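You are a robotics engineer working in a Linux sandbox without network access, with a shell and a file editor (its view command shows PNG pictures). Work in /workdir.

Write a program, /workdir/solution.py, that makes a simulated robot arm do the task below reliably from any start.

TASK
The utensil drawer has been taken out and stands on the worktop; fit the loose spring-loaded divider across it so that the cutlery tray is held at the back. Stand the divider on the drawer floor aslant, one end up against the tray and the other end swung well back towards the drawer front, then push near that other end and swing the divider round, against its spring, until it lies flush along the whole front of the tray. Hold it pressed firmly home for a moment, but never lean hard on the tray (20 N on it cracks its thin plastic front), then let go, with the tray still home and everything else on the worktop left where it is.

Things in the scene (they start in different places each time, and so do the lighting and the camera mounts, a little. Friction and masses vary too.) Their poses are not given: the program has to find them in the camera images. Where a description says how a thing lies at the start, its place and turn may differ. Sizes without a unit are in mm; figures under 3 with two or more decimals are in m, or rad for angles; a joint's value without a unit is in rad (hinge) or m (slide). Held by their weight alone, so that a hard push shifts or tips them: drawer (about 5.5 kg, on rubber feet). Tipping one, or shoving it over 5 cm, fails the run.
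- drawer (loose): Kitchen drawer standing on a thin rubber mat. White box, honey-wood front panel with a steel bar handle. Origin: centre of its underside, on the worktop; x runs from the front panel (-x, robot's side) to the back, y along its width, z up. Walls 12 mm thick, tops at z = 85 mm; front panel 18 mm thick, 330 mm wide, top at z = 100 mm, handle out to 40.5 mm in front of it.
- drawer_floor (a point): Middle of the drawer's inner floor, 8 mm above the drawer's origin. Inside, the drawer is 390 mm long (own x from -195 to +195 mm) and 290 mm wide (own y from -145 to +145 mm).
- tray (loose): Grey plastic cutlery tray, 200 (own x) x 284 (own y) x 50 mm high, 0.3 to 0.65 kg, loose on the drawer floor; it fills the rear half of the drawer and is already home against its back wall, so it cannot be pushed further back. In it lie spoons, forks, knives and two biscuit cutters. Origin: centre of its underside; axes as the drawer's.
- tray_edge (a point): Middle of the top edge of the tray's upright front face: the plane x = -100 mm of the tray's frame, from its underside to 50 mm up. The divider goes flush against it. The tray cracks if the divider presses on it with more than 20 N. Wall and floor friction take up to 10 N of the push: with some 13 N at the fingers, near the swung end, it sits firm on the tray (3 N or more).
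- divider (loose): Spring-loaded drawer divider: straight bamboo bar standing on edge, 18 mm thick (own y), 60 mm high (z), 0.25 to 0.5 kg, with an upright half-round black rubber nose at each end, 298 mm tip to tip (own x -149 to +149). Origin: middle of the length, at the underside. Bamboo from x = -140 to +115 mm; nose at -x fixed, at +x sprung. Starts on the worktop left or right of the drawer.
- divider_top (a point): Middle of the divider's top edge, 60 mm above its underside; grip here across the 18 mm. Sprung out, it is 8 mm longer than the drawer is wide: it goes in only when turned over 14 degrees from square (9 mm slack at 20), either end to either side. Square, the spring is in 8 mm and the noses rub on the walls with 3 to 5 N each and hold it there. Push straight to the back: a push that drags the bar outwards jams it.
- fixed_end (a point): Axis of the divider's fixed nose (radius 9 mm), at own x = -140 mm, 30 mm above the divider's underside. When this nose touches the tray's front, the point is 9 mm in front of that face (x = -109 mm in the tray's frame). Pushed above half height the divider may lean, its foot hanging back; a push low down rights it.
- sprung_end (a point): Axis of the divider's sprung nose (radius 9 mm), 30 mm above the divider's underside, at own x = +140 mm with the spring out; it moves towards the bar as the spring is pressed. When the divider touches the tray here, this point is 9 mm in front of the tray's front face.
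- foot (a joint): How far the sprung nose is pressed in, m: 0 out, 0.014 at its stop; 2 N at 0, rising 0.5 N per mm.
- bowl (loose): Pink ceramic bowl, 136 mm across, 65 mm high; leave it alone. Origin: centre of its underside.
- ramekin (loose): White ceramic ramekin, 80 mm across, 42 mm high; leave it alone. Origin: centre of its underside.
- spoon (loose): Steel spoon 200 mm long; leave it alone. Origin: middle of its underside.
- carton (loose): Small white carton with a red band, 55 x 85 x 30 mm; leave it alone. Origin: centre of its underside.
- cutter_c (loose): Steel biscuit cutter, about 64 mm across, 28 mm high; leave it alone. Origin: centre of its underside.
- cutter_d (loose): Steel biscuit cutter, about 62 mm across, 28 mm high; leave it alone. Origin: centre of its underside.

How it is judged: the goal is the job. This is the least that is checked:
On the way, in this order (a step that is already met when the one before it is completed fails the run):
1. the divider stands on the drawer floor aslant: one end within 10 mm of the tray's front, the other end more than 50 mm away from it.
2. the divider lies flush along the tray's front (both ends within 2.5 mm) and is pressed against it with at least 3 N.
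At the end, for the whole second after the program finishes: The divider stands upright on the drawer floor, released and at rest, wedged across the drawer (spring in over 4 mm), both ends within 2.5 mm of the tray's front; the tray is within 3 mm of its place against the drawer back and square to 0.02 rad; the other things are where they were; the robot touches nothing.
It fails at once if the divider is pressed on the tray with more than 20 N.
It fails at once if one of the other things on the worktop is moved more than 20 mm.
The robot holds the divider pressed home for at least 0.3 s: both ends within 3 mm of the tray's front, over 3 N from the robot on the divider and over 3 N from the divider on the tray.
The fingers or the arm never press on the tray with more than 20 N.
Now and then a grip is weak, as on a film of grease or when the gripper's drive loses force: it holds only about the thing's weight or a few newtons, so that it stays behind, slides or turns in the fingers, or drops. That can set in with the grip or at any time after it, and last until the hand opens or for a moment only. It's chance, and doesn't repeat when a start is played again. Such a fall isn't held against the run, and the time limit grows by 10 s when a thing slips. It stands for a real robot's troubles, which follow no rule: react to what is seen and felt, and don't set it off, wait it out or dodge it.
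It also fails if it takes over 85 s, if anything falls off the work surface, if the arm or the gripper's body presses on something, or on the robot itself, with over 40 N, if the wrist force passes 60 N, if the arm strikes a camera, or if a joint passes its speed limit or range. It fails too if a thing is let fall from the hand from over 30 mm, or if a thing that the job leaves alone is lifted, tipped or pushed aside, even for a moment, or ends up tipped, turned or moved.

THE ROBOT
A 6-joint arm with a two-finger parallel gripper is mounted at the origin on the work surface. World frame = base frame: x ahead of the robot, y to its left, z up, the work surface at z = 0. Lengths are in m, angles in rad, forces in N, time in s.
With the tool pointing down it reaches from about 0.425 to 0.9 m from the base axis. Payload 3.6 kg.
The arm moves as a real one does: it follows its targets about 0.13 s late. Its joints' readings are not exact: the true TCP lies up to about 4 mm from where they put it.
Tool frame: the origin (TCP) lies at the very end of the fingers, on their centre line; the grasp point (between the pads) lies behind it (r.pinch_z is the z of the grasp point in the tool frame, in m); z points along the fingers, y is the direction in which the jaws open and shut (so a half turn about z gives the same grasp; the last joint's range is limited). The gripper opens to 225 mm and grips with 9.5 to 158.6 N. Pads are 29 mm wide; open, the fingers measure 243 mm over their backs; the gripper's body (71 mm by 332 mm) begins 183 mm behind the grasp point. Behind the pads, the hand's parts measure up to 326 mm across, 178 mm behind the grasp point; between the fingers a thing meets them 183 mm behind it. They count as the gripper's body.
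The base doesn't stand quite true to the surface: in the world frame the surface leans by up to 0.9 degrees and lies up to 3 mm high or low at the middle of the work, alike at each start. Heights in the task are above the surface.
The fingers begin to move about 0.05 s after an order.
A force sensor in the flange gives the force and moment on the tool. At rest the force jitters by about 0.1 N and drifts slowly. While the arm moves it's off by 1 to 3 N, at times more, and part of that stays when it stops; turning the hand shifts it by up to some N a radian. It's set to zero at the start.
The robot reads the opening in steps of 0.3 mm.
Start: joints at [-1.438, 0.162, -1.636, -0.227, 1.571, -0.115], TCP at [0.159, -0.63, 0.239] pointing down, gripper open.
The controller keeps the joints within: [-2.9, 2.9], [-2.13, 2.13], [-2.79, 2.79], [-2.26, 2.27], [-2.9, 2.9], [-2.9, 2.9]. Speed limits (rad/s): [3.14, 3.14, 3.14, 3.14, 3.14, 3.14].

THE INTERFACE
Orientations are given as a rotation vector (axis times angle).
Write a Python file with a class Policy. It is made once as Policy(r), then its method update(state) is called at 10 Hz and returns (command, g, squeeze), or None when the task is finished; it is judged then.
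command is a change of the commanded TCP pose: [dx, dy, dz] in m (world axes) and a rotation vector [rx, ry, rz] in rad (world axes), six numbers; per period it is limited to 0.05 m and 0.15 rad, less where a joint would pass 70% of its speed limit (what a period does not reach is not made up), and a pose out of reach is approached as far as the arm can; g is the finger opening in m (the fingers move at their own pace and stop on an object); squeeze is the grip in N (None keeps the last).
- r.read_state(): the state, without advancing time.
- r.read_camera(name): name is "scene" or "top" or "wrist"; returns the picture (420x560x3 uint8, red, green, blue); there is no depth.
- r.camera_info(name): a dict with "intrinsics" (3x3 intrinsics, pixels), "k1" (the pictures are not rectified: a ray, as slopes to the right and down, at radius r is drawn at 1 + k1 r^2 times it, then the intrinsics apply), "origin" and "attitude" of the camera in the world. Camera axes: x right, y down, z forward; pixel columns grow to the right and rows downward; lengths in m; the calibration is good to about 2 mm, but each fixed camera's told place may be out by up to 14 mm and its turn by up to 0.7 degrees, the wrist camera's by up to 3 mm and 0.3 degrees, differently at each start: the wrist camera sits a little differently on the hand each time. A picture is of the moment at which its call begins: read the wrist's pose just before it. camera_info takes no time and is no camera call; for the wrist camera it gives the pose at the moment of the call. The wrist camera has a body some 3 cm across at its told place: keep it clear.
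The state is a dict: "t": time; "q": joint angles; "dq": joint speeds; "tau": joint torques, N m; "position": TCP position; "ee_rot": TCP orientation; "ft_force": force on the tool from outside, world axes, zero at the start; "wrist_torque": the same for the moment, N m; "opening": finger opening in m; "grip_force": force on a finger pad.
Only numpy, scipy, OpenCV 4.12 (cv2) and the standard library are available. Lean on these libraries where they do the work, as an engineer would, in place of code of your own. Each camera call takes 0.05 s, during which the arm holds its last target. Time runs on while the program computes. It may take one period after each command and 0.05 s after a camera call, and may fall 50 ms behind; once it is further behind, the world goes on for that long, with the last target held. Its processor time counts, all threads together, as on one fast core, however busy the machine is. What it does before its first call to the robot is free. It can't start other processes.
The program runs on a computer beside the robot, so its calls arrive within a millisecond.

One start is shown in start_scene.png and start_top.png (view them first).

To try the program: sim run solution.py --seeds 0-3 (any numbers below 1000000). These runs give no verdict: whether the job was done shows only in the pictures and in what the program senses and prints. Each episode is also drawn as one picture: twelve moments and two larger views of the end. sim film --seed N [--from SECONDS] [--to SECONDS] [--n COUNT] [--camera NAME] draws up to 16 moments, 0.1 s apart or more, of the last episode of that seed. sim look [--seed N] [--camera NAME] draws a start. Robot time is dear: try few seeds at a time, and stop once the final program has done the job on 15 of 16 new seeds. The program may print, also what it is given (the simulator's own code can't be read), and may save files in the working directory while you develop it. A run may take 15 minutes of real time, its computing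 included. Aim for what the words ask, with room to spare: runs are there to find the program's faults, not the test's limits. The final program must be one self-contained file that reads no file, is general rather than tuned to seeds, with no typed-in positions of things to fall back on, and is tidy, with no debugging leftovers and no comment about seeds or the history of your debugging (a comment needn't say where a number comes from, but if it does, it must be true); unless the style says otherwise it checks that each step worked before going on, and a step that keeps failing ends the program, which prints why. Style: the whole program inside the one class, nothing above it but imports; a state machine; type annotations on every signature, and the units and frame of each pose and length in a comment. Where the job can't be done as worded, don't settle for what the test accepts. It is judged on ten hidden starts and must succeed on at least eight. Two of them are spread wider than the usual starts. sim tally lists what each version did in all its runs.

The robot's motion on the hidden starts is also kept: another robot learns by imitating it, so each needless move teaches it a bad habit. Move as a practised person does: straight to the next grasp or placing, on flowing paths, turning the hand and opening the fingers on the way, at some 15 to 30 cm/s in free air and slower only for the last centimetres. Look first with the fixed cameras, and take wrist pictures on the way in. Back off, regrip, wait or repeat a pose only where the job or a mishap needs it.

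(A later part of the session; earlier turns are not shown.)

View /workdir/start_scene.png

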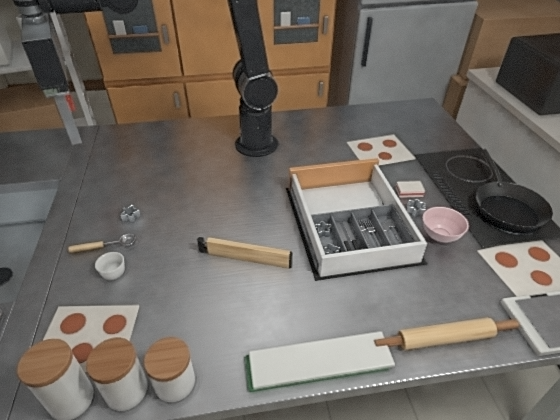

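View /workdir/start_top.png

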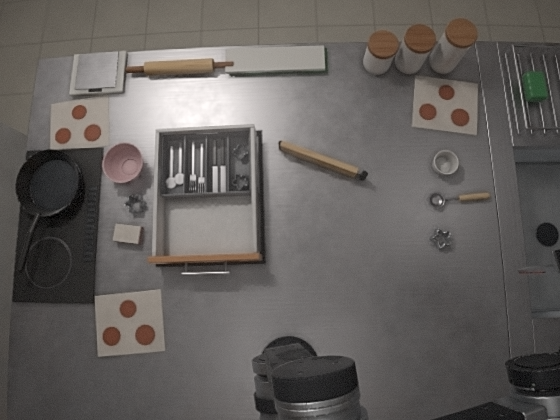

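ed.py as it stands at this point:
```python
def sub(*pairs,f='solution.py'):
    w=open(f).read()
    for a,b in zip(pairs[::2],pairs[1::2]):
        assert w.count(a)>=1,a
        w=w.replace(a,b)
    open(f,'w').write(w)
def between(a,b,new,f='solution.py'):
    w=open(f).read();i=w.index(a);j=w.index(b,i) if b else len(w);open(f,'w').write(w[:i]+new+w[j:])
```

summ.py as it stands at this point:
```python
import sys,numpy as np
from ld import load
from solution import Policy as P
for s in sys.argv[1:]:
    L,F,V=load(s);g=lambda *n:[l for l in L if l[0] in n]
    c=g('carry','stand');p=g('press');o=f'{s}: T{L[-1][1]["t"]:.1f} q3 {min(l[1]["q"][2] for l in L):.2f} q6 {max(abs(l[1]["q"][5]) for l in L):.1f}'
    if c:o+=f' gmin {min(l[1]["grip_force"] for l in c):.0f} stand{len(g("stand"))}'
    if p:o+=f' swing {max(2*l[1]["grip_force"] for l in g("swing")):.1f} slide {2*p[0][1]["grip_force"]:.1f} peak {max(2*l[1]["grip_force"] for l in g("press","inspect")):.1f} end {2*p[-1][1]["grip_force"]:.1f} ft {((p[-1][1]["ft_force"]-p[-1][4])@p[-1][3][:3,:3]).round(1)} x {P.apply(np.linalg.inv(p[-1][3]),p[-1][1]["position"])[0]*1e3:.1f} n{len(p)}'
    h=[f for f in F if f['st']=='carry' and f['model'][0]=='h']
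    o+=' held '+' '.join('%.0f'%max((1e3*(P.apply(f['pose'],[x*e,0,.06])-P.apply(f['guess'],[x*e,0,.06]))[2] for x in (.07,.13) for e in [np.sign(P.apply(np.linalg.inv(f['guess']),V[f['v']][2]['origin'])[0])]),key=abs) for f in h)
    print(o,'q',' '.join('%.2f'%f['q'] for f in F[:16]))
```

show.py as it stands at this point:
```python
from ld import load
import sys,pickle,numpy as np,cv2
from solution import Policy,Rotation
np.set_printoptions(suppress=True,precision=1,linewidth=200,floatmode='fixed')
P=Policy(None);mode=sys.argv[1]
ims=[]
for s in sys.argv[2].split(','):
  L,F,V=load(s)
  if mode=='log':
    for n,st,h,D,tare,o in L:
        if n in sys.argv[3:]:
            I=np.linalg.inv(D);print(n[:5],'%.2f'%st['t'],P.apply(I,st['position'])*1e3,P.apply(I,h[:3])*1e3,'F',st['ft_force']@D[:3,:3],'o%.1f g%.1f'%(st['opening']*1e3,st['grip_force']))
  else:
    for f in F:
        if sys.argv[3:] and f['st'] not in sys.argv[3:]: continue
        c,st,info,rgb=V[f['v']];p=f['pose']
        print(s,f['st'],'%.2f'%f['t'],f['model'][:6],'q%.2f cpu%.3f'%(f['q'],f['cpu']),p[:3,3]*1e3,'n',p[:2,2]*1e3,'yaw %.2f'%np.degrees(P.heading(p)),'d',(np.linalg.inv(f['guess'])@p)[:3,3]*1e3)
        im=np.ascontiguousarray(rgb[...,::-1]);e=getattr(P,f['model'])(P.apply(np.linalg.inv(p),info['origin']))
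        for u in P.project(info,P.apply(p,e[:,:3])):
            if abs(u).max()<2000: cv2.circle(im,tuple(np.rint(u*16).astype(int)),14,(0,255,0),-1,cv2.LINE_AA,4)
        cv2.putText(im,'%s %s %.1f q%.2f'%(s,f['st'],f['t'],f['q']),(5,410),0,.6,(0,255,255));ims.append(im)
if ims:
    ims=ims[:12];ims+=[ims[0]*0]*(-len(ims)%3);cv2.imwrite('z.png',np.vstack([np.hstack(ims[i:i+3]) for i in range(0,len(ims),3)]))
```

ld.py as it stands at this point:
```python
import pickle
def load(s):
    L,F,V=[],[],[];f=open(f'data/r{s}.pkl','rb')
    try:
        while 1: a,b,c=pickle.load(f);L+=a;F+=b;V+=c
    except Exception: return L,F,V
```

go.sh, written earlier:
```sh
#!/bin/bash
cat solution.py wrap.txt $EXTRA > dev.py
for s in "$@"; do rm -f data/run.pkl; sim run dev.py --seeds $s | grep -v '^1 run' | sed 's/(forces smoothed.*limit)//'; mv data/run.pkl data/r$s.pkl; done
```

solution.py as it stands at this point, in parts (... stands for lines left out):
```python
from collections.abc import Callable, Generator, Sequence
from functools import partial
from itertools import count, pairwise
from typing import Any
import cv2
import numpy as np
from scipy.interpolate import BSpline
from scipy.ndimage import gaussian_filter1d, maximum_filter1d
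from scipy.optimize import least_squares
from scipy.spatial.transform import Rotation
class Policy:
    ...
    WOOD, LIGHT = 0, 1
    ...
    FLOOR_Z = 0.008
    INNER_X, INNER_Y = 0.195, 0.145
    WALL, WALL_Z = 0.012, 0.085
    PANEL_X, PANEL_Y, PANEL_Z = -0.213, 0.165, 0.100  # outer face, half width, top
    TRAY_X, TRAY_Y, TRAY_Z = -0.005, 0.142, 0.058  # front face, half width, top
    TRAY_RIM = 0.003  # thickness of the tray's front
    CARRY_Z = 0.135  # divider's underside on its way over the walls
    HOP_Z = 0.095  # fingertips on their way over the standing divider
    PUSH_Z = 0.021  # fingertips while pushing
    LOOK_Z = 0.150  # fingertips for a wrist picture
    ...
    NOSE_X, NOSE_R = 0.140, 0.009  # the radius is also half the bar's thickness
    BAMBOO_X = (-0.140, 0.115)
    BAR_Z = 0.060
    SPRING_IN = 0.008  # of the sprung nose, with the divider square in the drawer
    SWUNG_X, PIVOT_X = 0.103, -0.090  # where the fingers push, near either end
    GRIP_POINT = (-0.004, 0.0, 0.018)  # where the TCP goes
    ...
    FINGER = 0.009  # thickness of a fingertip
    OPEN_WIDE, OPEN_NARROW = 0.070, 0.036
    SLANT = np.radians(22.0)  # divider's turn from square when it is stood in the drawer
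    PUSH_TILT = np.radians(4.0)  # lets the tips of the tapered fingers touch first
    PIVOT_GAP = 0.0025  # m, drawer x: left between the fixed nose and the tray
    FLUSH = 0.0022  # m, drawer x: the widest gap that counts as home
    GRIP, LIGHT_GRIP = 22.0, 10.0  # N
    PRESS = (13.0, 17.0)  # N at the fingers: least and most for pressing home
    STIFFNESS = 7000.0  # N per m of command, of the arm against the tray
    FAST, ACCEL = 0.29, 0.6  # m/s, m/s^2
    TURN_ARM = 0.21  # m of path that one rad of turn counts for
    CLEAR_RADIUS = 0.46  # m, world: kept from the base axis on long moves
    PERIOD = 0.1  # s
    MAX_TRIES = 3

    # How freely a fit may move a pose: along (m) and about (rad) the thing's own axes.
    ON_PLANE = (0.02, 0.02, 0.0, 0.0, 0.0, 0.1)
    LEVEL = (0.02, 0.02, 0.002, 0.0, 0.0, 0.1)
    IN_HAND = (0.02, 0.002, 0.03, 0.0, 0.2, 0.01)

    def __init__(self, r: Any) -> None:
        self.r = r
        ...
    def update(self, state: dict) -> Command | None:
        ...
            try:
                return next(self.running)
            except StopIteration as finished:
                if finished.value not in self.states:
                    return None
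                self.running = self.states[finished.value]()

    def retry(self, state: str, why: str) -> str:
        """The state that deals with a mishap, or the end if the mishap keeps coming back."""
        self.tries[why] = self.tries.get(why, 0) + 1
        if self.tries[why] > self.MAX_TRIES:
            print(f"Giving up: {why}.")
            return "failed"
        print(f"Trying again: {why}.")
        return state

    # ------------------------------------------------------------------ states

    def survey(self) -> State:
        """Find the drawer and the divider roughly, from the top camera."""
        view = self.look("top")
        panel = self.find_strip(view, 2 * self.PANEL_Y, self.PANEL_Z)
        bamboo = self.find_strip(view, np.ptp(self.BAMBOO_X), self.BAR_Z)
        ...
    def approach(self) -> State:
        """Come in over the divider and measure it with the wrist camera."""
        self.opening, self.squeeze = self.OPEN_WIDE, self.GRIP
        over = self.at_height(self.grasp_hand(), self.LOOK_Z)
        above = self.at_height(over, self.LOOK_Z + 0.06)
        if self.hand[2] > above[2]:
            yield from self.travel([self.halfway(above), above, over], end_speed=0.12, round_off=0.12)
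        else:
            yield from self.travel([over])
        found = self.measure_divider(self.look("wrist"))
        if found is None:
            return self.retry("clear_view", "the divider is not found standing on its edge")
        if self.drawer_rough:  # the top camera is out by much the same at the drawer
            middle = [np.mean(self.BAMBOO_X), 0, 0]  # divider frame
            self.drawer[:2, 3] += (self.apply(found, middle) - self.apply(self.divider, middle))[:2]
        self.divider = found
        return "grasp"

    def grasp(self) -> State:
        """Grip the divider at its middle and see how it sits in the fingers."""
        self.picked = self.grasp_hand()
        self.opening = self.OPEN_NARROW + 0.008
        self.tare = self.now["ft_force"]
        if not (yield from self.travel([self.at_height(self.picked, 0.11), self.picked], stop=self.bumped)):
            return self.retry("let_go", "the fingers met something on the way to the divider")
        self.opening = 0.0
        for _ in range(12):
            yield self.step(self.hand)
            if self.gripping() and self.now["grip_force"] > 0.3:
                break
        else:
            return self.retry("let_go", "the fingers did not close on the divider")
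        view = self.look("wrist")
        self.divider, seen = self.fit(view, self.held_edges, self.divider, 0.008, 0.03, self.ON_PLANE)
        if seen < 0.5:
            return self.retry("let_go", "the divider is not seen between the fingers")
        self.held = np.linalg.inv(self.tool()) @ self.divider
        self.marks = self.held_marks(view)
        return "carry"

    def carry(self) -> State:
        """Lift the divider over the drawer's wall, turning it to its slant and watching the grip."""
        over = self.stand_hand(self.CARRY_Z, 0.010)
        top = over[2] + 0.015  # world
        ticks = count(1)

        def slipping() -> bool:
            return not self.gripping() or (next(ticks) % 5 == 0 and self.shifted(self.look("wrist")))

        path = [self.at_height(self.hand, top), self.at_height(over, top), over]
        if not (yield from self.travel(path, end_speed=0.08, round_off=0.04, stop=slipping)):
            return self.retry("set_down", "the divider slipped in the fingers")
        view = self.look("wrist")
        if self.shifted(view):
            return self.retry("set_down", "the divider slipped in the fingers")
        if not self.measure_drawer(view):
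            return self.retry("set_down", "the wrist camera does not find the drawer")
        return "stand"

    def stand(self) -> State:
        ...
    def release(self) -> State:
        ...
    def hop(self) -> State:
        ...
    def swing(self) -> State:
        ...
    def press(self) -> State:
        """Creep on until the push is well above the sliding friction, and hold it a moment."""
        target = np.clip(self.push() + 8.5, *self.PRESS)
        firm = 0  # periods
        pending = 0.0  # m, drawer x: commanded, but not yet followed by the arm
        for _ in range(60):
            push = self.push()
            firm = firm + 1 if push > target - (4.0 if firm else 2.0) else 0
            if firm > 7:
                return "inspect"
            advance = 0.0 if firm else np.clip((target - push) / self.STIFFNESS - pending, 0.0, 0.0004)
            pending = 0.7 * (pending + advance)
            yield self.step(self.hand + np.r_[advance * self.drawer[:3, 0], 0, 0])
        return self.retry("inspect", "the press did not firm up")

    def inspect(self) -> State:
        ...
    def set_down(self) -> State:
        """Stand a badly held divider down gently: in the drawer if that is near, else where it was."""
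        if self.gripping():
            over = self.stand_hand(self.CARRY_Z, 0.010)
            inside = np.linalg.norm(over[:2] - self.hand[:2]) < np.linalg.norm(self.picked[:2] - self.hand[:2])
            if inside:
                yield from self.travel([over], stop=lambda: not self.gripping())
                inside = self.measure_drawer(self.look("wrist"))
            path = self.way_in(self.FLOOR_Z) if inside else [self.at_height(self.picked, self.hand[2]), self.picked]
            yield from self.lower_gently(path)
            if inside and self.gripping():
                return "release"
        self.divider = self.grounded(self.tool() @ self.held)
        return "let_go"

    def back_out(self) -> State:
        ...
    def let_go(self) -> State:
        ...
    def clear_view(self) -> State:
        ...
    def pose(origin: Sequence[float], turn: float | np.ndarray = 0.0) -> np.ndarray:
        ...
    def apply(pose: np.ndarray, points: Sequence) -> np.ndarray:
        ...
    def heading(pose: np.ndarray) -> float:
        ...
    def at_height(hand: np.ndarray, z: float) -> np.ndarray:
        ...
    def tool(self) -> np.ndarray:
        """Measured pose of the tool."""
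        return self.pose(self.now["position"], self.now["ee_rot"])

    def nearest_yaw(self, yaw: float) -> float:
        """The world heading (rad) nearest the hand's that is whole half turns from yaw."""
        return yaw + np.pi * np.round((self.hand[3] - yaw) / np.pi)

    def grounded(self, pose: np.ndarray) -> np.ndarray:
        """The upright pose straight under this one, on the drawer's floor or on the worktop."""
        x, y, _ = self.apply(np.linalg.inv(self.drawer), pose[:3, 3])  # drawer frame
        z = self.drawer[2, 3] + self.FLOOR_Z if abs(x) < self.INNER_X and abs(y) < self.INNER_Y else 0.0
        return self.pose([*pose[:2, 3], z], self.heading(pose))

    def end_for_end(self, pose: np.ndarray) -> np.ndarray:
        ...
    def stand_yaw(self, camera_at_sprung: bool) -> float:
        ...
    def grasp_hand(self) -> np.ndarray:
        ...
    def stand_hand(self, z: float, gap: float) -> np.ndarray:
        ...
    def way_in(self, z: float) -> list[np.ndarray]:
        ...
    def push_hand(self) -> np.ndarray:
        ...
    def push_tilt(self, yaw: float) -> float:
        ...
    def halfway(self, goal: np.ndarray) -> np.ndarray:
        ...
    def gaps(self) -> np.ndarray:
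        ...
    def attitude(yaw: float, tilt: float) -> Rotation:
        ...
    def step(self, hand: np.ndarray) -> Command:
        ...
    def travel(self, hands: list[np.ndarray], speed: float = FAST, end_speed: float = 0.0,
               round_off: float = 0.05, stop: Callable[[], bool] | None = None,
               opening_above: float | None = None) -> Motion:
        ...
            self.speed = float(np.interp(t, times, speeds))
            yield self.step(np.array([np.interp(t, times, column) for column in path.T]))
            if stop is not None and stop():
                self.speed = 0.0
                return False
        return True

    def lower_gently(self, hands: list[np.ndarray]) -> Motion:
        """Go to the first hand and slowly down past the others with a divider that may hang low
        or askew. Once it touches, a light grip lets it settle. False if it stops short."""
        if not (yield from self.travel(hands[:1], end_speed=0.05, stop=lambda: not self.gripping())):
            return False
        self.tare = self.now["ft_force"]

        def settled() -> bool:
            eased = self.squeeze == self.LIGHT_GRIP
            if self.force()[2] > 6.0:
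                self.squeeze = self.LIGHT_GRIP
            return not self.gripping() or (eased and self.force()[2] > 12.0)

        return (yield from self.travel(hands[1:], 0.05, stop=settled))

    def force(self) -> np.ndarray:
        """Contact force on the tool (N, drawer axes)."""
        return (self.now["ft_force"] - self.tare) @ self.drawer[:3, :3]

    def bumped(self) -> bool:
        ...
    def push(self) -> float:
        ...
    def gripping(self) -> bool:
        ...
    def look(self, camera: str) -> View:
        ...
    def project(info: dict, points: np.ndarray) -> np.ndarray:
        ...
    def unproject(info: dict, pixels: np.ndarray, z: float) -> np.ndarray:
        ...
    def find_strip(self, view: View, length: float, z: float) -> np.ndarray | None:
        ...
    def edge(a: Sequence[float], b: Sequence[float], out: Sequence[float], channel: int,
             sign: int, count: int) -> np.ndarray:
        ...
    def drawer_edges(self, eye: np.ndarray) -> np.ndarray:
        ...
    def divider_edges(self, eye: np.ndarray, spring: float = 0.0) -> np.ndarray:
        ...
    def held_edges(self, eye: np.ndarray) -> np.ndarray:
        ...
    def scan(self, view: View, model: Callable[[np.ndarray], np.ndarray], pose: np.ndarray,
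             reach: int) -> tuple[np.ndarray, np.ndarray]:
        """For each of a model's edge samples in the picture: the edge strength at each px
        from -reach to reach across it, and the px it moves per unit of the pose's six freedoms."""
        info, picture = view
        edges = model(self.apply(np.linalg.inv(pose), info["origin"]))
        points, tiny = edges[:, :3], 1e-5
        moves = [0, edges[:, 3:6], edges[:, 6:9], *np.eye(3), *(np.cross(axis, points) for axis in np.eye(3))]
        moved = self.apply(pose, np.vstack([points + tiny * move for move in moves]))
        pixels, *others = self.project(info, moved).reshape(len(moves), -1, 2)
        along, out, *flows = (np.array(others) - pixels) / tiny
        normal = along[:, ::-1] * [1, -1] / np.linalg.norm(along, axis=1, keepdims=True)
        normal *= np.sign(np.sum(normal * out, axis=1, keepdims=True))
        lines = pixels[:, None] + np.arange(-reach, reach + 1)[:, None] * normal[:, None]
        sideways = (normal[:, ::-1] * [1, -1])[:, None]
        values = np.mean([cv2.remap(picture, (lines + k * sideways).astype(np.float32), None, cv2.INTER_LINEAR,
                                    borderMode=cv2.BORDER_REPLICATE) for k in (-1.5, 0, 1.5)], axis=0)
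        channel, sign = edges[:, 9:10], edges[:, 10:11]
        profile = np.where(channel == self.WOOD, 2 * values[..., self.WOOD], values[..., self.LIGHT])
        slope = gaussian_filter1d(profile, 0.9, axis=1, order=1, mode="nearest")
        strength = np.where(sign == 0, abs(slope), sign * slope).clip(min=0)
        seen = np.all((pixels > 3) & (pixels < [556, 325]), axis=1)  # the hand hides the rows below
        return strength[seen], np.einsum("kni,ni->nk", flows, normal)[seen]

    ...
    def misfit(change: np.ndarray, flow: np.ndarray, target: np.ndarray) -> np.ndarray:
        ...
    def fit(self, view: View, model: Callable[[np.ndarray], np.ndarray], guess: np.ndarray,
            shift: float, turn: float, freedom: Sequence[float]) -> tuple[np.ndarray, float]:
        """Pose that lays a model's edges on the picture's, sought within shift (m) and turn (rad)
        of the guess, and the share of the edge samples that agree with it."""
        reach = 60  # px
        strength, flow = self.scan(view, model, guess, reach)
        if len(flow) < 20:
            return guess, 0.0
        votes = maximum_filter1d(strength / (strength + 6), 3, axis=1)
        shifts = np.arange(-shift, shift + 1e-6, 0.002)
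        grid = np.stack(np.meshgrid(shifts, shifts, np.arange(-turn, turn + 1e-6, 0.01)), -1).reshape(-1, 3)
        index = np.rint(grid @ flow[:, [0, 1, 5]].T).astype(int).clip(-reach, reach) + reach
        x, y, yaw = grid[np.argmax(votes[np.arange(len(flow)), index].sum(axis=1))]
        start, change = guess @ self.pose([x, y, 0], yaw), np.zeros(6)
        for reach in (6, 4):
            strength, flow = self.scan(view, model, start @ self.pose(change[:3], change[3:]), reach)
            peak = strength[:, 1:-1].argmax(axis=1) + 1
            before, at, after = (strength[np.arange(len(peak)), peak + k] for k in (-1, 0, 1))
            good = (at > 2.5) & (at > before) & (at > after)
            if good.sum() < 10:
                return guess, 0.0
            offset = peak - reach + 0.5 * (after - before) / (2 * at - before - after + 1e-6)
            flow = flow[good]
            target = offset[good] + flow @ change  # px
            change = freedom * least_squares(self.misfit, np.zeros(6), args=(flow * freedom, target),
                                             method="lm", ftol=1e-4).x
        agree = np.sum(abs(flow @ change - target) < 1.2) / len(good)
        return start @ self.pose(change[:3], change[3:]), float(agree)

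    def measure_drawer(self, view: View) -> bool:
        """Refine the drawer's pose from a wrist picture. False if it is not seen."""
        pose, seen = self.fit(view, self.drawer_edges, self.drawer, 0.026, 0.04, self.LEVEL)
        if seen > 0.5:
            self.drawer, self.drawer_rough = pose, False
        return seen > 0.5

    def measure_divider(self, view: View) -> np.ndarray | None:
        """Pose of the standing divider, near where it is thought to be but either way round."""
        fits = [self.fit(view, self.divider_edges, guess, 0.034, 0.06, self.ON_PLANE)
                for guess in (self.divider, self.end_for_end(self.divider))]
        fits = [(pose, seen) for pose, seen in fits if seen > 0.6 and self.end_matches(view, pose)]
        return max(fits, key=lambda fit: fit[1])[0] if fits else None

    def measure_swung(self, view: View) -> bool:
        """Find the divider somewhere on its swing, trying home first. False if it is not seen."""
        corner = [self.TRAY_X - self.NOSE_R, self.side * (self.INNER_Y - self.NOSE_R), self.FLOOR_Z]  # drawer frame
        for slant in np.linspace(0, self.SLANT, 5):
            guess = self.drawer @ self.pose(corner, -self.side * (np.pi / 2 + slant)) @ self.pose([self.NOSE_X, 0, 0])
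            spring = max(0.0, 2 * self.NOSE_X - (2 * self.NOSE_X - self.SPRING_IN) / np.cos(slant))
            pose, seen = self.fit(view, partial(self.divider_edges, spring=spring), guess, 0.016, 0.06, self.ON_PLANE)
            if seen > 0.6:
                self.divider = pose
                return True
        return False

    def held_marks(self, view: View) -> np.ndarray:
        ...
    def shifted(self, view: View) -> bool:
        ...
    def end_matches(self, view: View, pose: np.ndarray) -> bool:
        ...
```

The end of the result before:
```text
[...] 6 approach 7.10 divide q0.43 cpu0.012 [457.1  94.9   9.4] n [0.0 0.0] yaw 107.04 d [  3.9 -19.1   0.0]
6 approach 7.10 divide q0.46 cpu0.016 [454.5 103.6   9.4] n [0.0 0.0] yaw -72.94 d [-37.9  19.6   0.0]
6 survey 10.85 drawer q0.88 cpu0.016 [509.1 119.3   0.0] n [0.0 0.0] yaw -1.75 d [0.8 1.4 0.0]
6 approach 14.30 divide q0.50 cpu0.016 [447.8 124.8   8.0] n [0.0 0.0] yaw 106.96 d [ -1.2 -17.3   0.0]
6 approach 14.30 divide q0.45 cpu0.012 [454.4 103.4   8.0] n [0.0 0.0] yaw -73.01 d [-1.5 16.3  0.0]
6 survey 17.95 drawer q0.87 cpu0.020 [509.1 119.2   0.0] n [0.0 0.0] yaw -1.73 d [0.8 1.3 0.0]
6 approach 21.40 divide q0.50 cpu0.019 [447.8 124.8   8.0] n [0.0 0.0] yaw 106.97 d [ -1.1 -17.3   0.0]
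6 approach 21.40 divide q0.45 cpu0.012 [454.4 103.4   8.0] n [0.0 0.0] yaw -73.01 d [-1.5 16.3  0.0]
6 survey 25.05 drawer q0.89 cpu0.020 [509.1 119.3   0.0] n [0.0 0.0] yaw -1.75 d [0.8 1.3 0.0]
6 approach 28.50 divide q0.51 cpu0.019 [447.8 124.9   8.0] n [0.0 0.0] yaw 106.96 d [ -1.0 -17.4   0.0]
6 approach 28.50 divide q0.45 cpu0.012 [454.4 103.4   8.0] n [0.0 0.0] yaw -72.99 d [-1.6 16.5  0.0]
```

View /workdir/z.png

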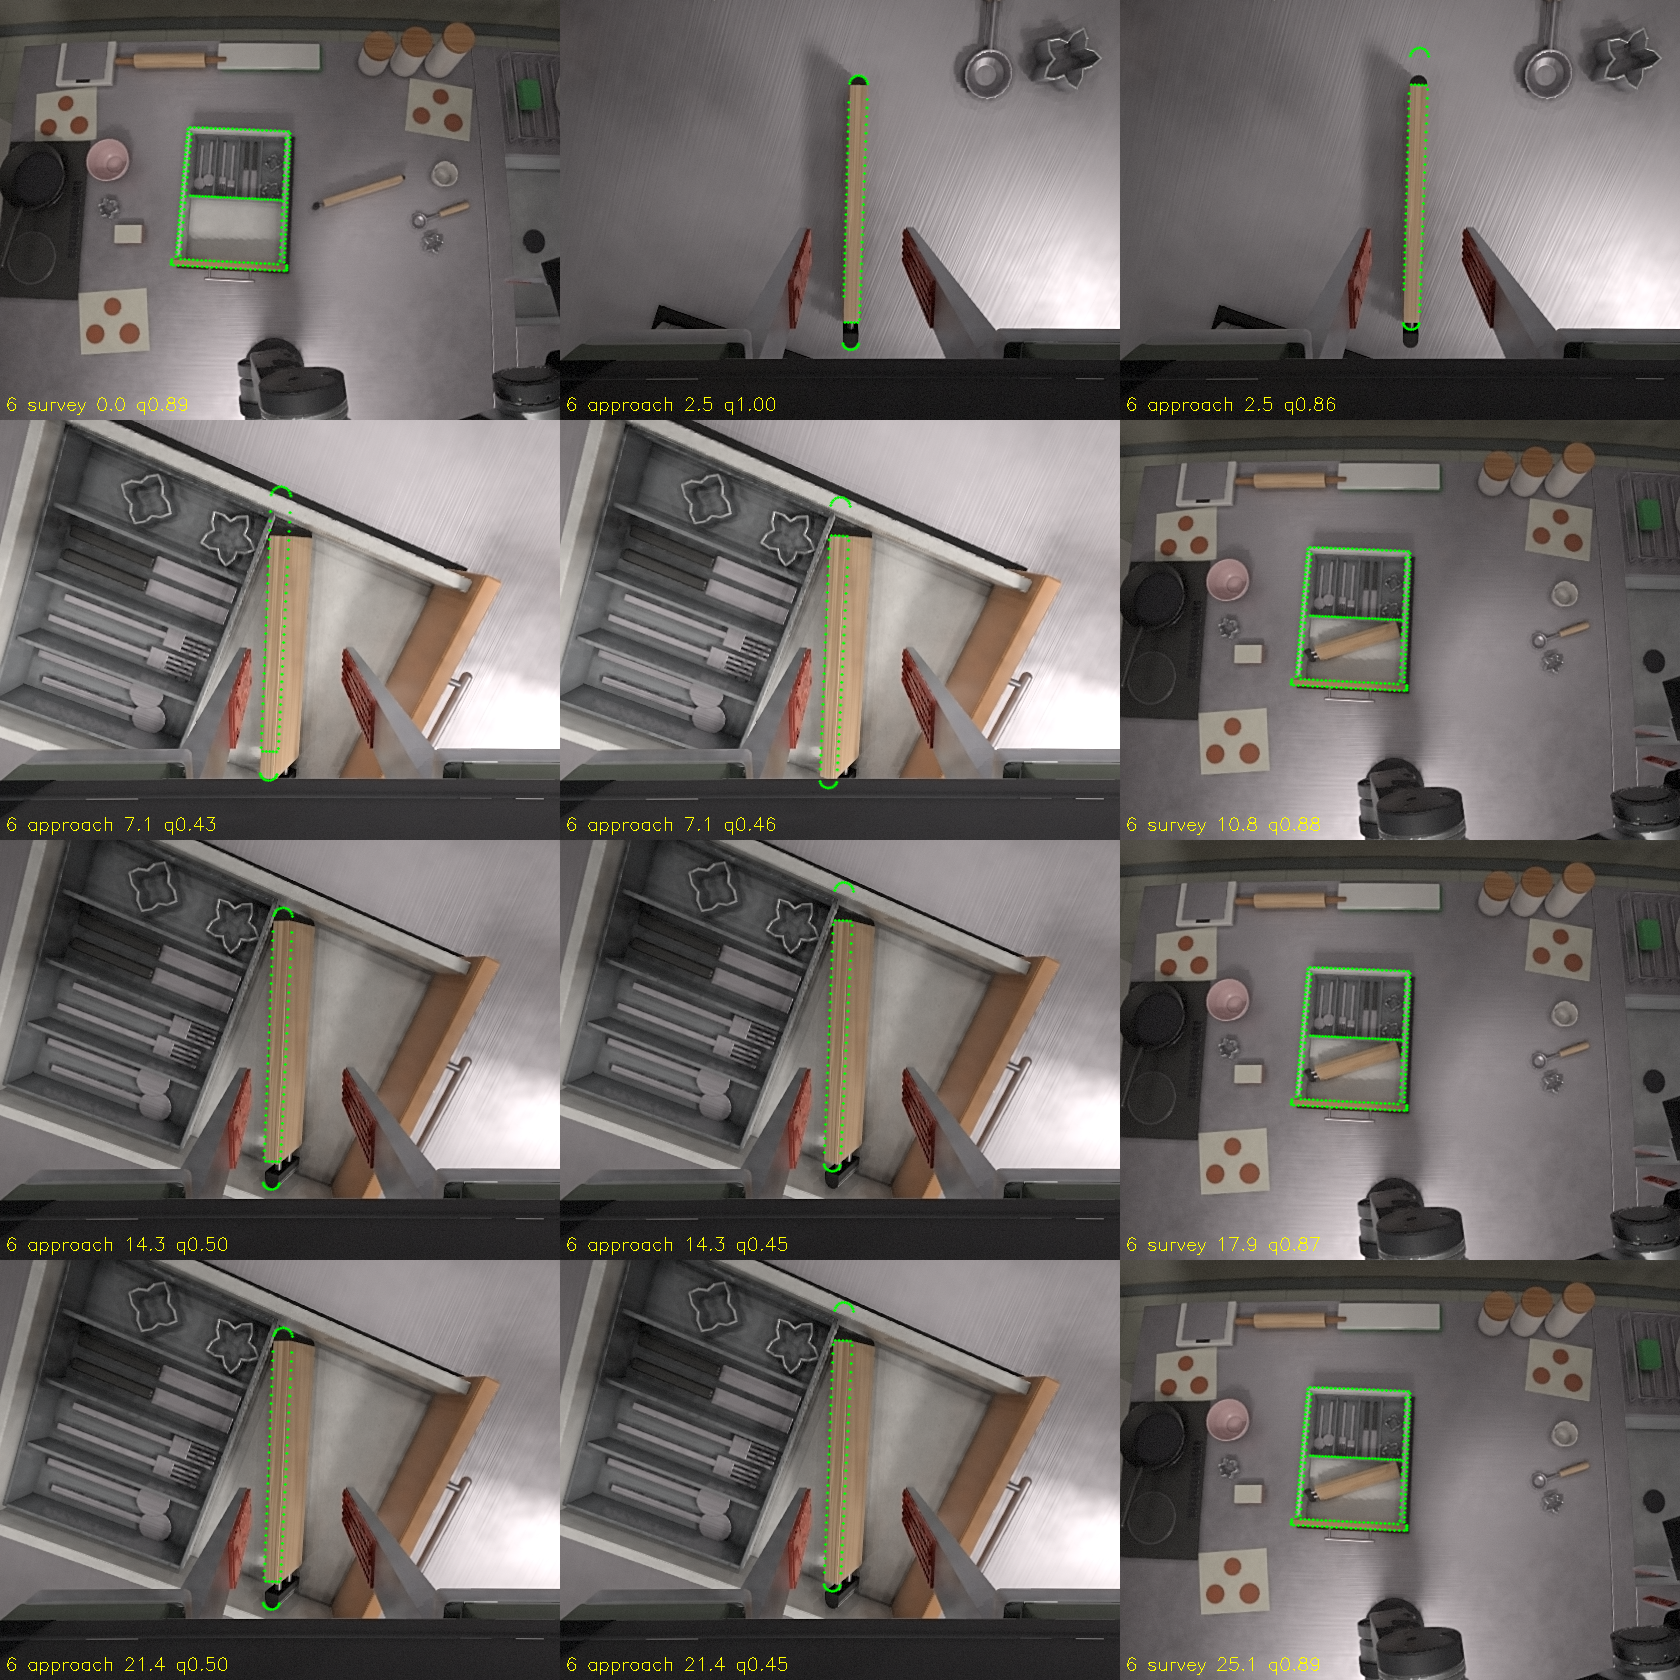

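```bash
cd /workdir; python3 - <<'E'
from ed import *
between("    def measure_divider(","    def measure_swung(",'''    def measure_divider(self, view: View) -> np.ndarray | None:
        """Pose of the divider, near where it is thought to be but either way round: upright
        or, failing that, leaning sideways as it may after a fall."""
        for lean in (0.0, 0.7, -0.7, 0.5, -0.5, 0.3, -0.3):  # rad, about divider x
            freedom = self.LEANING if lean else self.ON_PLANE
            roll = self.pose([0, self.BAR_Z / 2 * np.sin(lean), self.NOSE_R * abs(np.sin(lean))], np.r_[lean, 0, 0])
            fits = [self.fit(view, self.divider_edges, guess @ roll, 0.034, 0.06, freedom)
                    for guess in (self.divider, self.end_for_end(self.divider))]
            fits = [(pose, seen) for pose, seen in fits if seen > 0.6 and self.end_matches(view, pose)]
            if fits:
                return max(fits, key=lambda fit: fit[1])[0]
        return None

''')
sub("    IN_HAND =","    LEANING = (0.02, 0.02, 0.0, 0.1, 0.0, 0.1)\n    IN_HAND =",
"about (rad) the thing's own axes.","about (rad) the thing's levelled axes.",
"        self.divider = found\n",'''        if found[2, 2] > 0.99:
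            self.opening = self.OPEN_NARROW + 0.008
        # If it leans, the closing fingers right it about its centre.
        self.divider = self.grounded(found @ self.pose([0, 0, self.BAR_Z / 2]))
''',"        self.opening = self.OPEN_NARROW + 0.008\n        self.tare","        self.tare",
"self.held_edges, self.divider, 0.008","self.held_edges, self.divider, 0.014",
"        firm = 0  # periods\n","        creep = 0.0004 if self.push_at == self.SWUNG_X else 0.0002  # m per period; stiffer near the base\n        firm = 0  # periods\n","pending, 0.0, 0.0004)","pending, 0.0, creep)",
"*np.eye(3), *(np.cross(axis, points) for axis in np.eye(3))]","*axes, *(np.cross(axis, points) for axis in axes)]",
"        moves = [0,","        axes = self.levelled(pose)[:3, :3].T @ pose[:3, :3]  # one a row, in the thing's frame\n        moves = [0,",
"guess @ self.pose([x, y, 0], yaw), np","self.nudged(guess, np.r_[x, y, 0, 0, 0, yaw]), np","start @ self.pose(change[:3], change[3:])","self.nudged(start, change)",
"    def grounded(",'''    def levelled(self, pose: np.ndarray) -> np.ndarray:
        """The upright pose with the same origin and heading."""
        return self.pose(pose[:3, 3], self.heading(pose))

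    def nudged(self, pose: np.ndarray, change: np.ndarray) -> np.ndarray:
        """The pose moved along (m) and about (rad) its levelled axes."""
        level = self.levelled(pose)
        return level @ self.pose(change[:3], change[3:]) @ np.linalg.inv(level) @ pose

    def grounded(''',
"middle = [np.mean(self.BAMBOO_X), 0, 0]","middle = [np.mean(self.BAMBOO_X), 0, self.BAR_Z / 2]",
'''    def retry(self, state: str, why: str)''','''    def retry(self, state: str, why: str, most: int = 3)''',"> self.MAX_TRIES","> most","    MAX_TRIES = 3\n","",'standing on its edge")','standing on its edge", most=2)')
E
cat > inj5.txt <<'E'
_Q=Policy
class Policy(_Q):
    k=0
    def shifted(s,v):
        s.k+=1
        return s.k in (2,7) or super().shifted(v)
E
(EXTRA=inj4.txt ./go.sh 6;  EXTRA=inj5.txt ./go.sh 8) | grep -v printed; python3 summ.py 6 8
```

```text
seed 6: ran (32.75 s, 0.65 s of it while the program computed)
  peaks : {'wrist_N': 14.47, 'joint_speed': 0.27}
    Trying again: the divider slipped in the fingers.
    Trying again: the divider slipped in the fingers.
    Trying again: the divider slipped in the fingers.
    Trying again: the divider is not found standing on its edge.
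    Trying again: the fingers did not close on the divider.
    Trying again: the divider is not found standing on its edge.
    Trying again: the fingers did not close on the divider.
    Giving up: the divider is not found standing on its edge.
seed 6 drawn, picture: /workdir/pics/film_55_6.png
seed 8: ran (27.15 s)
  peaks : {'wrist_N': 18.79, 'joint_speed': 0.29}
    Trying again: the divider slipped in the fingers.
    Trying again: the divider slipped in the fingers.
    The divider is home: its ends are 1.1 and 1.1 mm from the tray.
seed 8 drawn, picture: /workdir/pics/film_56_8.png
6: T31.2 q3 -2.34 q6 0.8 gmin 0 stand0 held -37 -12 -3 -41 q 0.89 1.00 0.86 1.00 1.00 0.74 1.00 0.86 1.00 1.00 1.00 1.00 0.86 1.00 1.00 1.00
8: T25.8 q3 -2.52 q6 1.9 gmin 22 stand0 swing 5.8 slide 5.4 peak 14.7 end 14.7 ft [-14.    3.4  11.4] x -30.8 n22 held -2 3 2 2 3 q 0.94 0.91 1.00 0.86 1.00 1.00 1.00 0.89 0.86 1.00 1.00 1.00 0.92 0.94 0.68 0.86
```

```bash
cd /workdir; python3 show.py log 6 carry set_down | cut -c1-110;  python3 show.py fit 6 approach | awk '$5>"q0.58"'; python3 - <<'E'
from ld import *;import cv2,numpy as np
V=load(6)[2];I=[]
for v in V[2:22]:
    im=cv2.resize(v[3][...,::-1],(400,300));cv2.putText(im,'%.1f'%v[1]['t'],(5,290),0,.7,(0,255,255),2);I.append(im)
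I+=[I[0]*0]*(-len(I)%4);cv2.imwrite('z.png',np.vstack([np.hstack(I[i:i+4]) for i in range(0,len(I),4)]))
E
```

View /workdir/z.png

```text
carry 3.90 [  38.3 -382.7   19.0] [  37.9 -382.4   20.9] F [-0.8 -1.5  1.2] o18.0 g23.0
carry 4.05 [  38.4 -382.7   19.0] [  37.9 -382.4   29.7] F [-2.5  1.4  4.6] o18.0 g21.9
carry 4.15 [  37.3 -382.0   19.0] [  37.9 -382.4   44.2] F [ 1.7 -1.5 -1.9] o18.0 g22.0
carry 4.25 [  33.3 -379.5   23.0] [  37.9 -382.4   64.6] F [-1.2  1.2 -5.3] o18.0 g22.0
carry 4.35 [  33.7 -379.8   36.4] [  37.9 -382.4   90.8] F [-0.6  1.4 -3.4] o18.0 g22.0
set_d 4.45 [  34.1 -380.0   55.4] [  37.9 -382.4   90.8] F [-0.5  1.5 -4.4] o17.7 g21.9
carry 7.25 [  35.6 -382.8   19.2] [  35.0 -382.2   20.9] F [ 0.2 -1.9  1.1] o18.0 g22.7
carry 7.40 [  35.6 -382.8   19.2] [  35.0 -382.2   29.6] F [-2.0  0.6  5.3] o18.0 g22.0
carry 7.50 [  34.6 -382.2   19.2] [  35.0 -382.2   44.1] F [ 1.3 -1.4 -1.7] o18.0 g22.0
carry 7.60 [  30.1 -379.4   22.9] [  35.0 -382.2   64.4] F [-2.2  0.5 -6.5] o18.0 g22.0
carry 7.70 [  30.2 -379.5   36.0] [  35.0 -382.2   90.5] F [-0.3  1.2 -3.3] o18.0 g22.0
set_d 7.80 [  30.8 -379.8   55.0] [  35.0 -382.2   90.5] F [-1.0 -0.1 -3.5] o18.0 g22.0
carry 10.60 [  31.9 -381.9   19.2] [  31.4 -381.3   20.9] F [-0.0 -1.8  1.4] o18.0 g22.9
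carry 10.75 [  32.0 -381.9   19.2] [  31.4 -381.3   29.5] F [-2.5  0.7  4.7] o18.0 g22.0
carry 10.85 [  30.9 -381.2   19.2] [  31.4 -381.3   43.9] F [ 1.6 -1.0 -0.9] o18.0 g22.0
carry 10.95 [  26.5 -378.5   22.9] [  31.4 -381.3   64.1] F [-3.1  0.5 -6.3] o18.0 g22.0
carry 11.05 [  26.6 -378.6   35.9] [  31.4 -381.3   90.0] F [-1.5  0.1 -4.4] o18.0 g22.0
carry 11.15 [  27.1 -378.9   54.7] [  31.4 -381.3  118.5] F [ 0.8  1.0 -4.4] o18.0 g22.0
carry 11.30 [  28.0 -379.4   84.2] [  30.7 -378.9  146.6] F [-1.7 -0.8 -5.3] o18.0 g22.0
carry 11.40 [  27.5 -379.1  106.7] [  25.6 -360.5  166.3] F [-0.8  0.4 -3.8] o18.0 g22.0
carry 11.50 [  26.7 -377.3  133.2] [  18.1 -333.5  169.2] F [ 0.7 -4.5  0.1] o18.0 g22.0
carry 11.60 [  23.3 -363.9  154.0] [  10.5 -306.1  169.2] F [-4.1 -2.1 -0.1] o19.0 g0.0
set_d 11.70 [  21.0 -342.7  167.0] [  11.1 -308.5  169.2] F [ 1.8 -1.0  5.0] o16.4 g0.0
6 approach 2.45 divide q1.00 cpu0.032 [ 530.5 -255.9    0.0] n [0.0 0.0] yaw 107.65 d [5.2 1.1 0.0]
6 approach 2.45 divide q0.86 cpu0.016 [ 538.2 -280.0    0.0] n [0.0 0.0] yaw -72.39 d [-4.9 -1.7  0.0]
6 approach 5.70 divide q1.00 cpu0.024 [ 524.6 -254.1    0.0] n [0.0 0.0] yaw 107.82 d [2.4 2.4 0.0]
6 approach 5.70 divide q0.86 cpu0.012 [ 532.3 -278.0    0.0] n [0.0 0.0] yaw -72.21 d [-2.2 -2.4  0.0]
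6 approach 9.05 divide q1.00 cpu0.016 [ 520.8 -254.8    0.0] n [0.0 0.0] yaw 107.90 d [-1.7  0.7  0.0]
6 approach 9.05 divide q0.86 cpu0.012 [ 528.5 -278.7    0.0] n [0.0 0.0] yaw -72.12 d [ 1.8 -0.7  0.0]
6 approach 18.02 divide q0.74 cpu0.012 [ 452.2 -265.1    5.8] n [790.4 195.5] yaw 103.88 d [-20.7   3.6  -3.0]
6 approach 18.02 divide q0.76 cpu0.024 [ 502.2 -259.6    5.8] n [-773.9 -190.7] yaw -76.17 d [ 3.0  4.9 -4.2]
6 approach 18.02 divide q0.87 cpu0.020 [ 496.1 -234.6    5.8] n [-775.0 -190.4] yaw 103.84 d [-2.2 -5.2 -4.4]
6 approach 18.02 divide q0.77 cpu0.016 [ 453.8 -271.4    5.8] n [789.6 195.1] yaw -76.13 d [ 2.2 -3.6 -3.0]
6 approach 21.94 divide q0.86 cpu0.016 [ 462.2 -258.9    5.8] n [776.5 193.0] yaw 103.92 d [-15.5  -3.5   2.9]
6 approach 21.94 divide q0.81 cpu0.012 [ 513.2 -257.1    5.8] n [-786.4 -194.0] yaw -76.14 d [  0.9  12.1 -10.2]
6 approach 21.94 divide q0.82 cpu0.012 [ 510.5 -246.6    5.8] n [-785.5 -194.1] yaw 103.89 d [-15.1 -12.1 -10.2]
6 approach 21.94 divide q0.83 cpu0.016 [ 464.7 -268.9    5.8] n [776.8 192.2] yaw -76.10 d [0.8 3.5 3.0]
6 approach 27.32 divide q0.79 cpu0.012 [ 462.8 -262.2    5.8] n [790.5 195.6] yaw 103.87 d [-20.4   3.4  -2.9]
6 approach 27.32 divide q0.76 cpu0.016 [ 512.7 -256.9    5.8] n [-773.2 -190.0] yaw -76.17 d [ 3.0  5.1 -4.3]
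6 approach 27.32 divide q0.87 cpu0.016 [ 506.6 -231.9    5.8] n [-774.4 -190.5] yaw 103.84 d [-2.3 -5.4 -4.5]
6 approach 27.32 divide q0.77 cpu0.016 [ 464.4 -268.7    5.8] n [789.8 194.5] yaw -76.14 d [ 2.2 -3.4 -2.9]
6 approach 31.23 divide q0.72 cpu0.016 [ 479.4 -258.6    5.8] n [770.6 189.8] yaw 103.83 d [-19.4  -8.0   6.7]
6 approach 31.23 divide q0.72 cpu0.012 [ 523.3 -227.9    5.8] n [-794.8 -195.2] yaw -76.20 d [-24.8  16.6 -14.0]
6 approach 31.23 divide q0.71 cpu0.012 [ 526.9 -242.1    5.8] n [-796.4 -195.5] yaw 103.79 d [-14.8 -16.7 -14.0]
6 approach 31.23 divide q0.77 cpu0.016 [ 481.0 -265.0    5.8] n [769.3 189.3] yaw -76.18 d [1.0 8.0 6.7]
```

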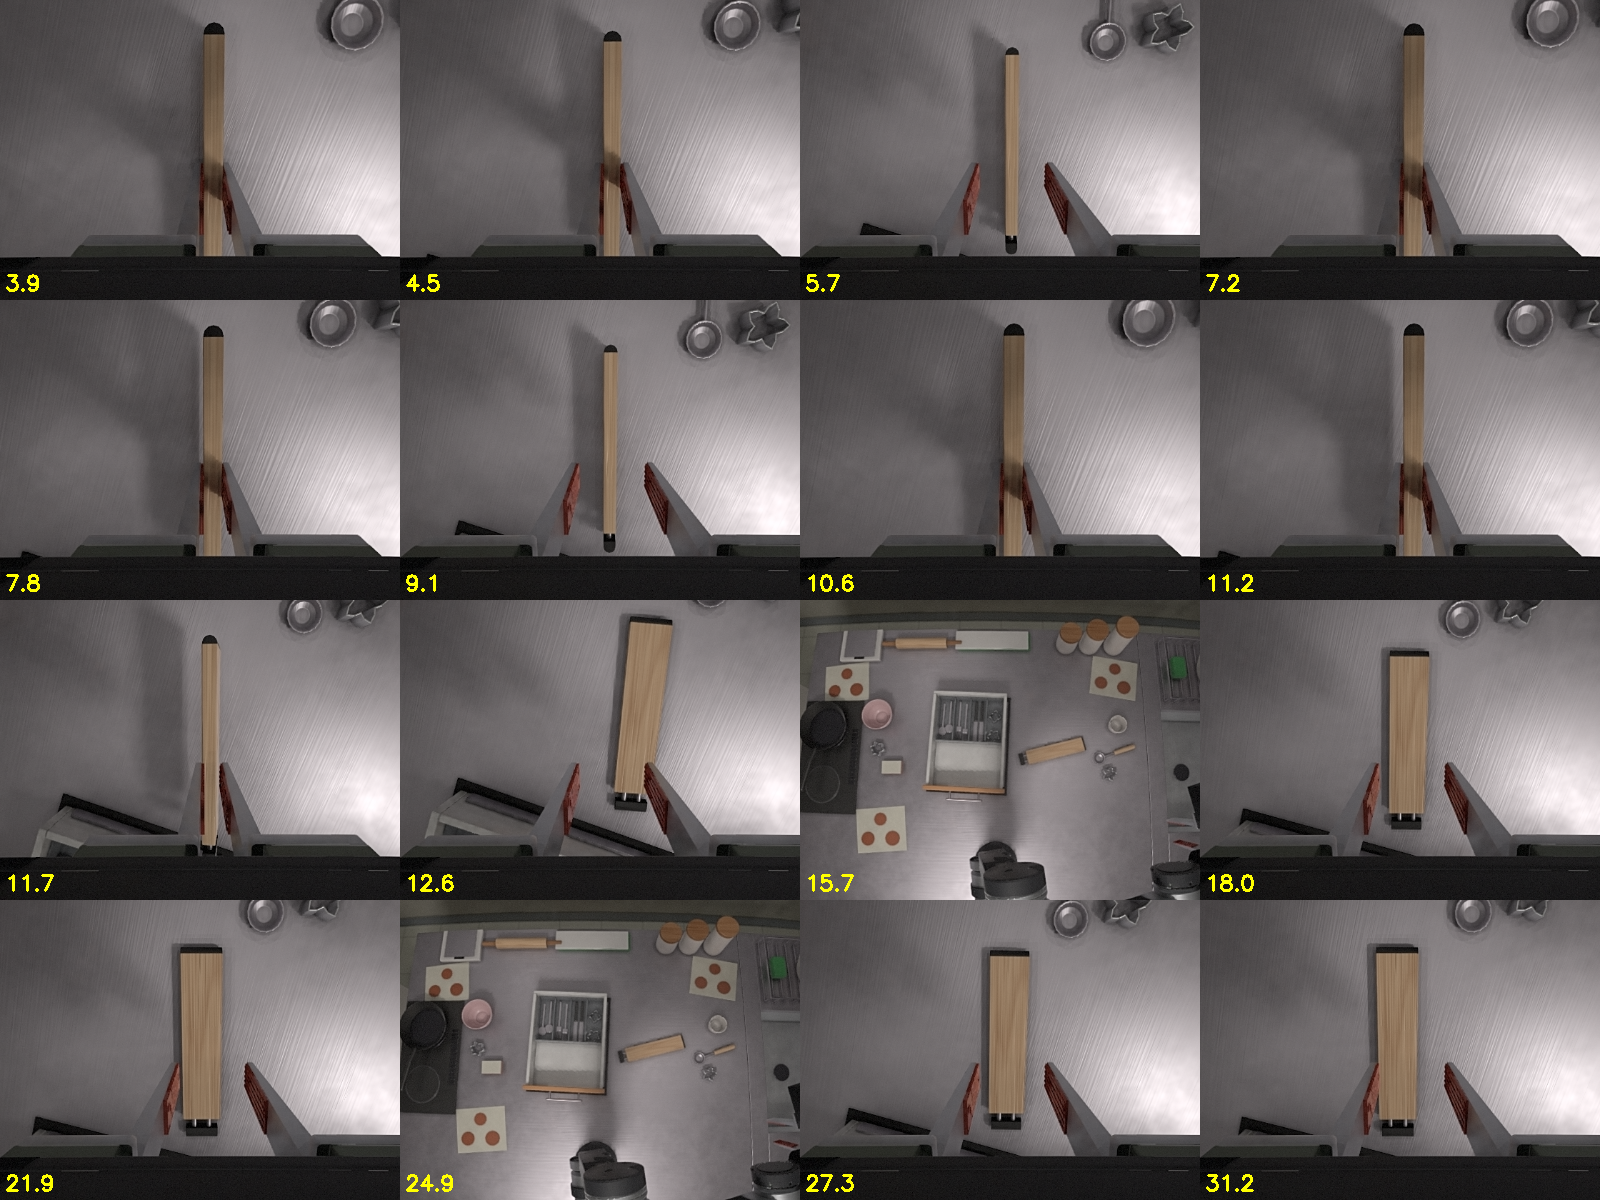

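```bash
cd /workdir; python3 - <<'E'
from ed import *
sub("        if self.drawer_rough:  #",'''        if found[2, 2] < np.cos(0.8):
            print("Giving up: the divider lies on its side, and the hand is too wide to roll it upright.")
            return "failed"
        if self.drawer_rough:  #''',"found[2, 2] > 0.99","found[2, 2] > np.cos(0.1)",
'''            return not self.gripping() or (next(ticks)''','''            felt = not self.gripping() or self.now["grip_force"] < self.GRIP / 2
            return felt or (next(ticks)''',
'self.retry("set_down", "the divider slipped in the fingers")','self.slipped()',
"    # ------------------------------------------------------------------ states",'''    def slipped(self) -> str:
        """The state that follows a slip."""
        return self.retry("set_down", "the divider slipped in the fingers", most=5)

    # ------------------------------------------------------------------ states''',
'''            path = self.way_in(self.FLOOR_Z) if inside else [self.at_height(self.picked, self.hand[2]), self.picked]
            yield from self.lower_gently(path)
            if inside and self.gripping():
                return "release"
''','''            if inside:
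                path = self.way_in(self.FLOOR_Z)
                yield from self.lower_gently(path[:1], path[1:])
                if self.gripping():
                    return "release"
            else:
                heights = (self.hand[2], min(self.hand[2], self.picked[2] + 0.05))  # world
                yield from self.lower_gently([self.at_height(self.picked, z) for z in heights], [self.picked])
''',"def lower_gently(self, hands: list[np.ndarray])","def lower_gently(self, brisk: list[np.ndarray], slow: list[np.ndarray])",
"Go to the first hand and slowly down past the others with a divider that may hang low","Go past the brisk hands, then down past the slow ones, with a divider that may hang low",
"hands[:1], end_speed=0.05","brisk, end_speed=0.05","hands[1:], 0.05","slow, 0.05")
E
EXTRA=inj4.txt ./go.sh 6 | grep -v printed; python3 summ.py 6;python3 show.py fit 6 approach grasp
```

```text
seed 6: ran (29.43 s, 0.18 s of it while the program computed)
  peaks : {'wrist_N': 14.29, 'joint_speed': 0.27}
    Trying again: the divider slipped in the fingers.
    Trying again: the divider is not found standing on its edge.
    Trying again: the fingers did not close on the divider.
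    Trying again: the fingers did not close on the divider.
    Trying again: the fingers did not close on the divider.
    Giving up: the fingers did not close on the divider.
seed 6 drawn, picture: /workdir/pics/film_57_6.png
6: T28.1 q3 -2.55 q6 1.4 gmin 22 stand0 held -2 -3 -3 q 0.89 1.00 0.86 1.00 1.00 1.00 1.00 1.00 0.83 0.42 0.34 0.80 0.70 0.82 0.64 0.81
6 approach 2.45 divide q1.00 cpu0.032 [ 530.5 -255.9    0.0] n [0.0 0.0] yaw 107.65 d [5.2 1.1 0.0]
6 approach 2.45 divide q0.86 cpu0.020 [ 538.2 -280.0    0.0] n [0.0 0.0] yaw -72.39 d [-4.9 -1.7  0.0]
6 grasp 3.90 held_e q1.00 cpu0.007 [ 529.9 -257.2    0.0] n [0.0 0.0] yaw 107.80 d [-1.0  1.0  0.0]
6 grasp 3.90 held_e q1.00 cpu0.004 [ 529.8 -257.0    0.3] n [ 1.5 -4.6] yaw 107.80 d [ 0.2 -0.0  0.3]
6 approach 7.05 divide q0.42 cpu0.016 [458.5  92.4   8.9] n [0.0 0.0] yaw 107.55 d [ 15.1 -21.9   0.0]
6 approach 7.05 divide q0.34 cpu0.016 [463.4  77.0   8.9] n [0.0 0.0] yaw -72.43 d [-24.0  21.3   0.0]
6 approach 7.05 divide q0.80 cpu0.016 [431.2  82.0  14.7] n [490.7 154.9] yaw 107.52 d [14.6 -9.2  7.7]
6 approach 7.05 divide q0.70 cpu0.016 [465.7  82.3  14.7] n [-480.6 -152.5] yaw -72.48 d [-28.1   4.5  -3.8]
6 approach 7.05 divide q0.82 cpu0.016 [459.3 102.5  14.7] n [-481.4 -151.9] yaw 107.52 d [24.4 -5.2 -4.4]
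6 approach 7.05 divide q0.64 cpu0.016 [441.0  51.0  14.7] n [490.4 155.7] yaw -72.46 d [-7.0  8.2  6.9]
6 approach 7.05 divide q0.81 cpu0.016 [430.9  82.6  13.2] n [492.8 155.7] yaw 107.51 d [15.2 -6.1  3.4]
6 approach 7.05 divide q0.70 cpu0.016 [465.8  82.0  13.2] n [-483.3 -152.6] yaw -72.48 d [-27.9   9.6  -5.2]
6 approach 7.05 divide q0.87 cpu0.016 [459.3 102.4  13.2] n [-483.0 -153.0] yaw 107.56 d [ 24.3 -10.3  -5.6]
6 approach 7.05 divide q0.68 cpu0.012 [437.0  63.3  13.2] n [492.7 155.6] yaw -72.48 d [-20.0   5.4   3.0]
6 approach 7.05 divide q0.71 cpu0.016 [429.8  88.4  11.6] n [245.9  77.3] yaw 107.54 d [21.1 -2.3  0.7]
6 approach 7.05 divide q0.58 cpu0.016 [451.1  74.8  11.6] n [-202.1  -64.0] yaw -72.45 d [-26.1   0.1  -0.0]
6 approach 7.05 divide q0.69 cpu0.012 [443.9  97.6  11.6] n [-202.2  -63.9] yaw 107.54 d [25.0 -1.0 -0.3]
6 approach 7.05 divide q0.59 cpu0.016 [437.7  63.5  11.6] n [245.9  77.7] yaw -72.46 d [-19.9   1.4   0.4]
6 approach 14.33 divide q0.45 cpu0.024 [451.5 113.8   8.0] n [0.0 0.0] yaw 107.46 d [-13.3 -18.6   0.0]
6 approach 14.33 divide q0.45 cpu0.016 [454.6 104.2   8.0] n [0.0 0.0] yaw -72.51 d [-1.7 18.2  0.0]
6 approach 14.33 divide q0.96 cpu0.012 [419.3 118.7  13.8] n [490.7 154.7] yaw 107.44 d [ 2.3 -7.1  5.9]
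6 approach 14.33 divide q0.89 cpu0.020 [457.0 107.6  13.8] n [-473.7 -149.2] yaw -72.50 d [-4.1  1.8 -1.5]
6 approach 17.98 divide q0.45 cpu0.024 [451.7 113.0   8.0] n [0.0 0.0] yaw 108.18 d [-15.2 -13.7   0.0]
6 approach 17.98 divide q0.46 cpu0.016 [454.3 104.9   8.0] n [0.0 0.0] yaw -71.82 d [-1.3 13.9  0.0]
6 approach 17.98 divide q0.96 cpu0.016 [418.4 118.6  13.8] n [498.6 164.1] yaw 108.14 d [ 0.1 -2.3  2.0]
6 approach 17.98 divide q0.87 cpu0.016 [456.8 108.4  13.8] n [-476.6 -156.6] yaw -71.84 d [-3.8 -1.6  1.3]
6 approach 21.83 divide q0.45 cpu0.020 [422.4 113.4   8.0] n [0.0 0.0] yaw 108.58 d [-6.2 13.6  0.0]
6 approach 21.83 divide q0.47 cpu0.016 [453.4 105.6   8.0] n [0.0 0.0] yaw -71.38 d [-1.7 13.4  0.0]
6 approach 21.83 divide q0.96 cpu0.012 [415.0 118.3  13.8] n [543.2 182.7] yaw 108.59 d [ 0.7 -0.2  0.1]
6 approach 21.83 divide q0.87 cpu0.012 [456.0 109.0  13.8] n [-514.3 -173.2] yaw -71.38 d [-4.1 -1.8  1.5]
6 approach 25.68 divide q0.45 cpu0.024 [418.9 112.8   8.0] n [0.0 0.0] yaw 109.33 d [-6.4 15.2  0.0]
6 approach 25.68 divide q0.49 cpu0.016 [452.0 106.5   8.0] n [0.0 0.0] yaw -70.65 d [-2.0 14.1  0.0]
6 approach 25.68 divide q0.96 cpu0.012 [410.9 117.4  13.8] n [592.7 207.9] yaw 109.32 d [ 0.5  1.5 -1.3]
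6 approach 25.68 divide q0.87 cpu0.016 [455.0 109.8  13.8] n [-563.6 -198.1] yaw -70.67 d [-4.1 -1.0  0.8]
```

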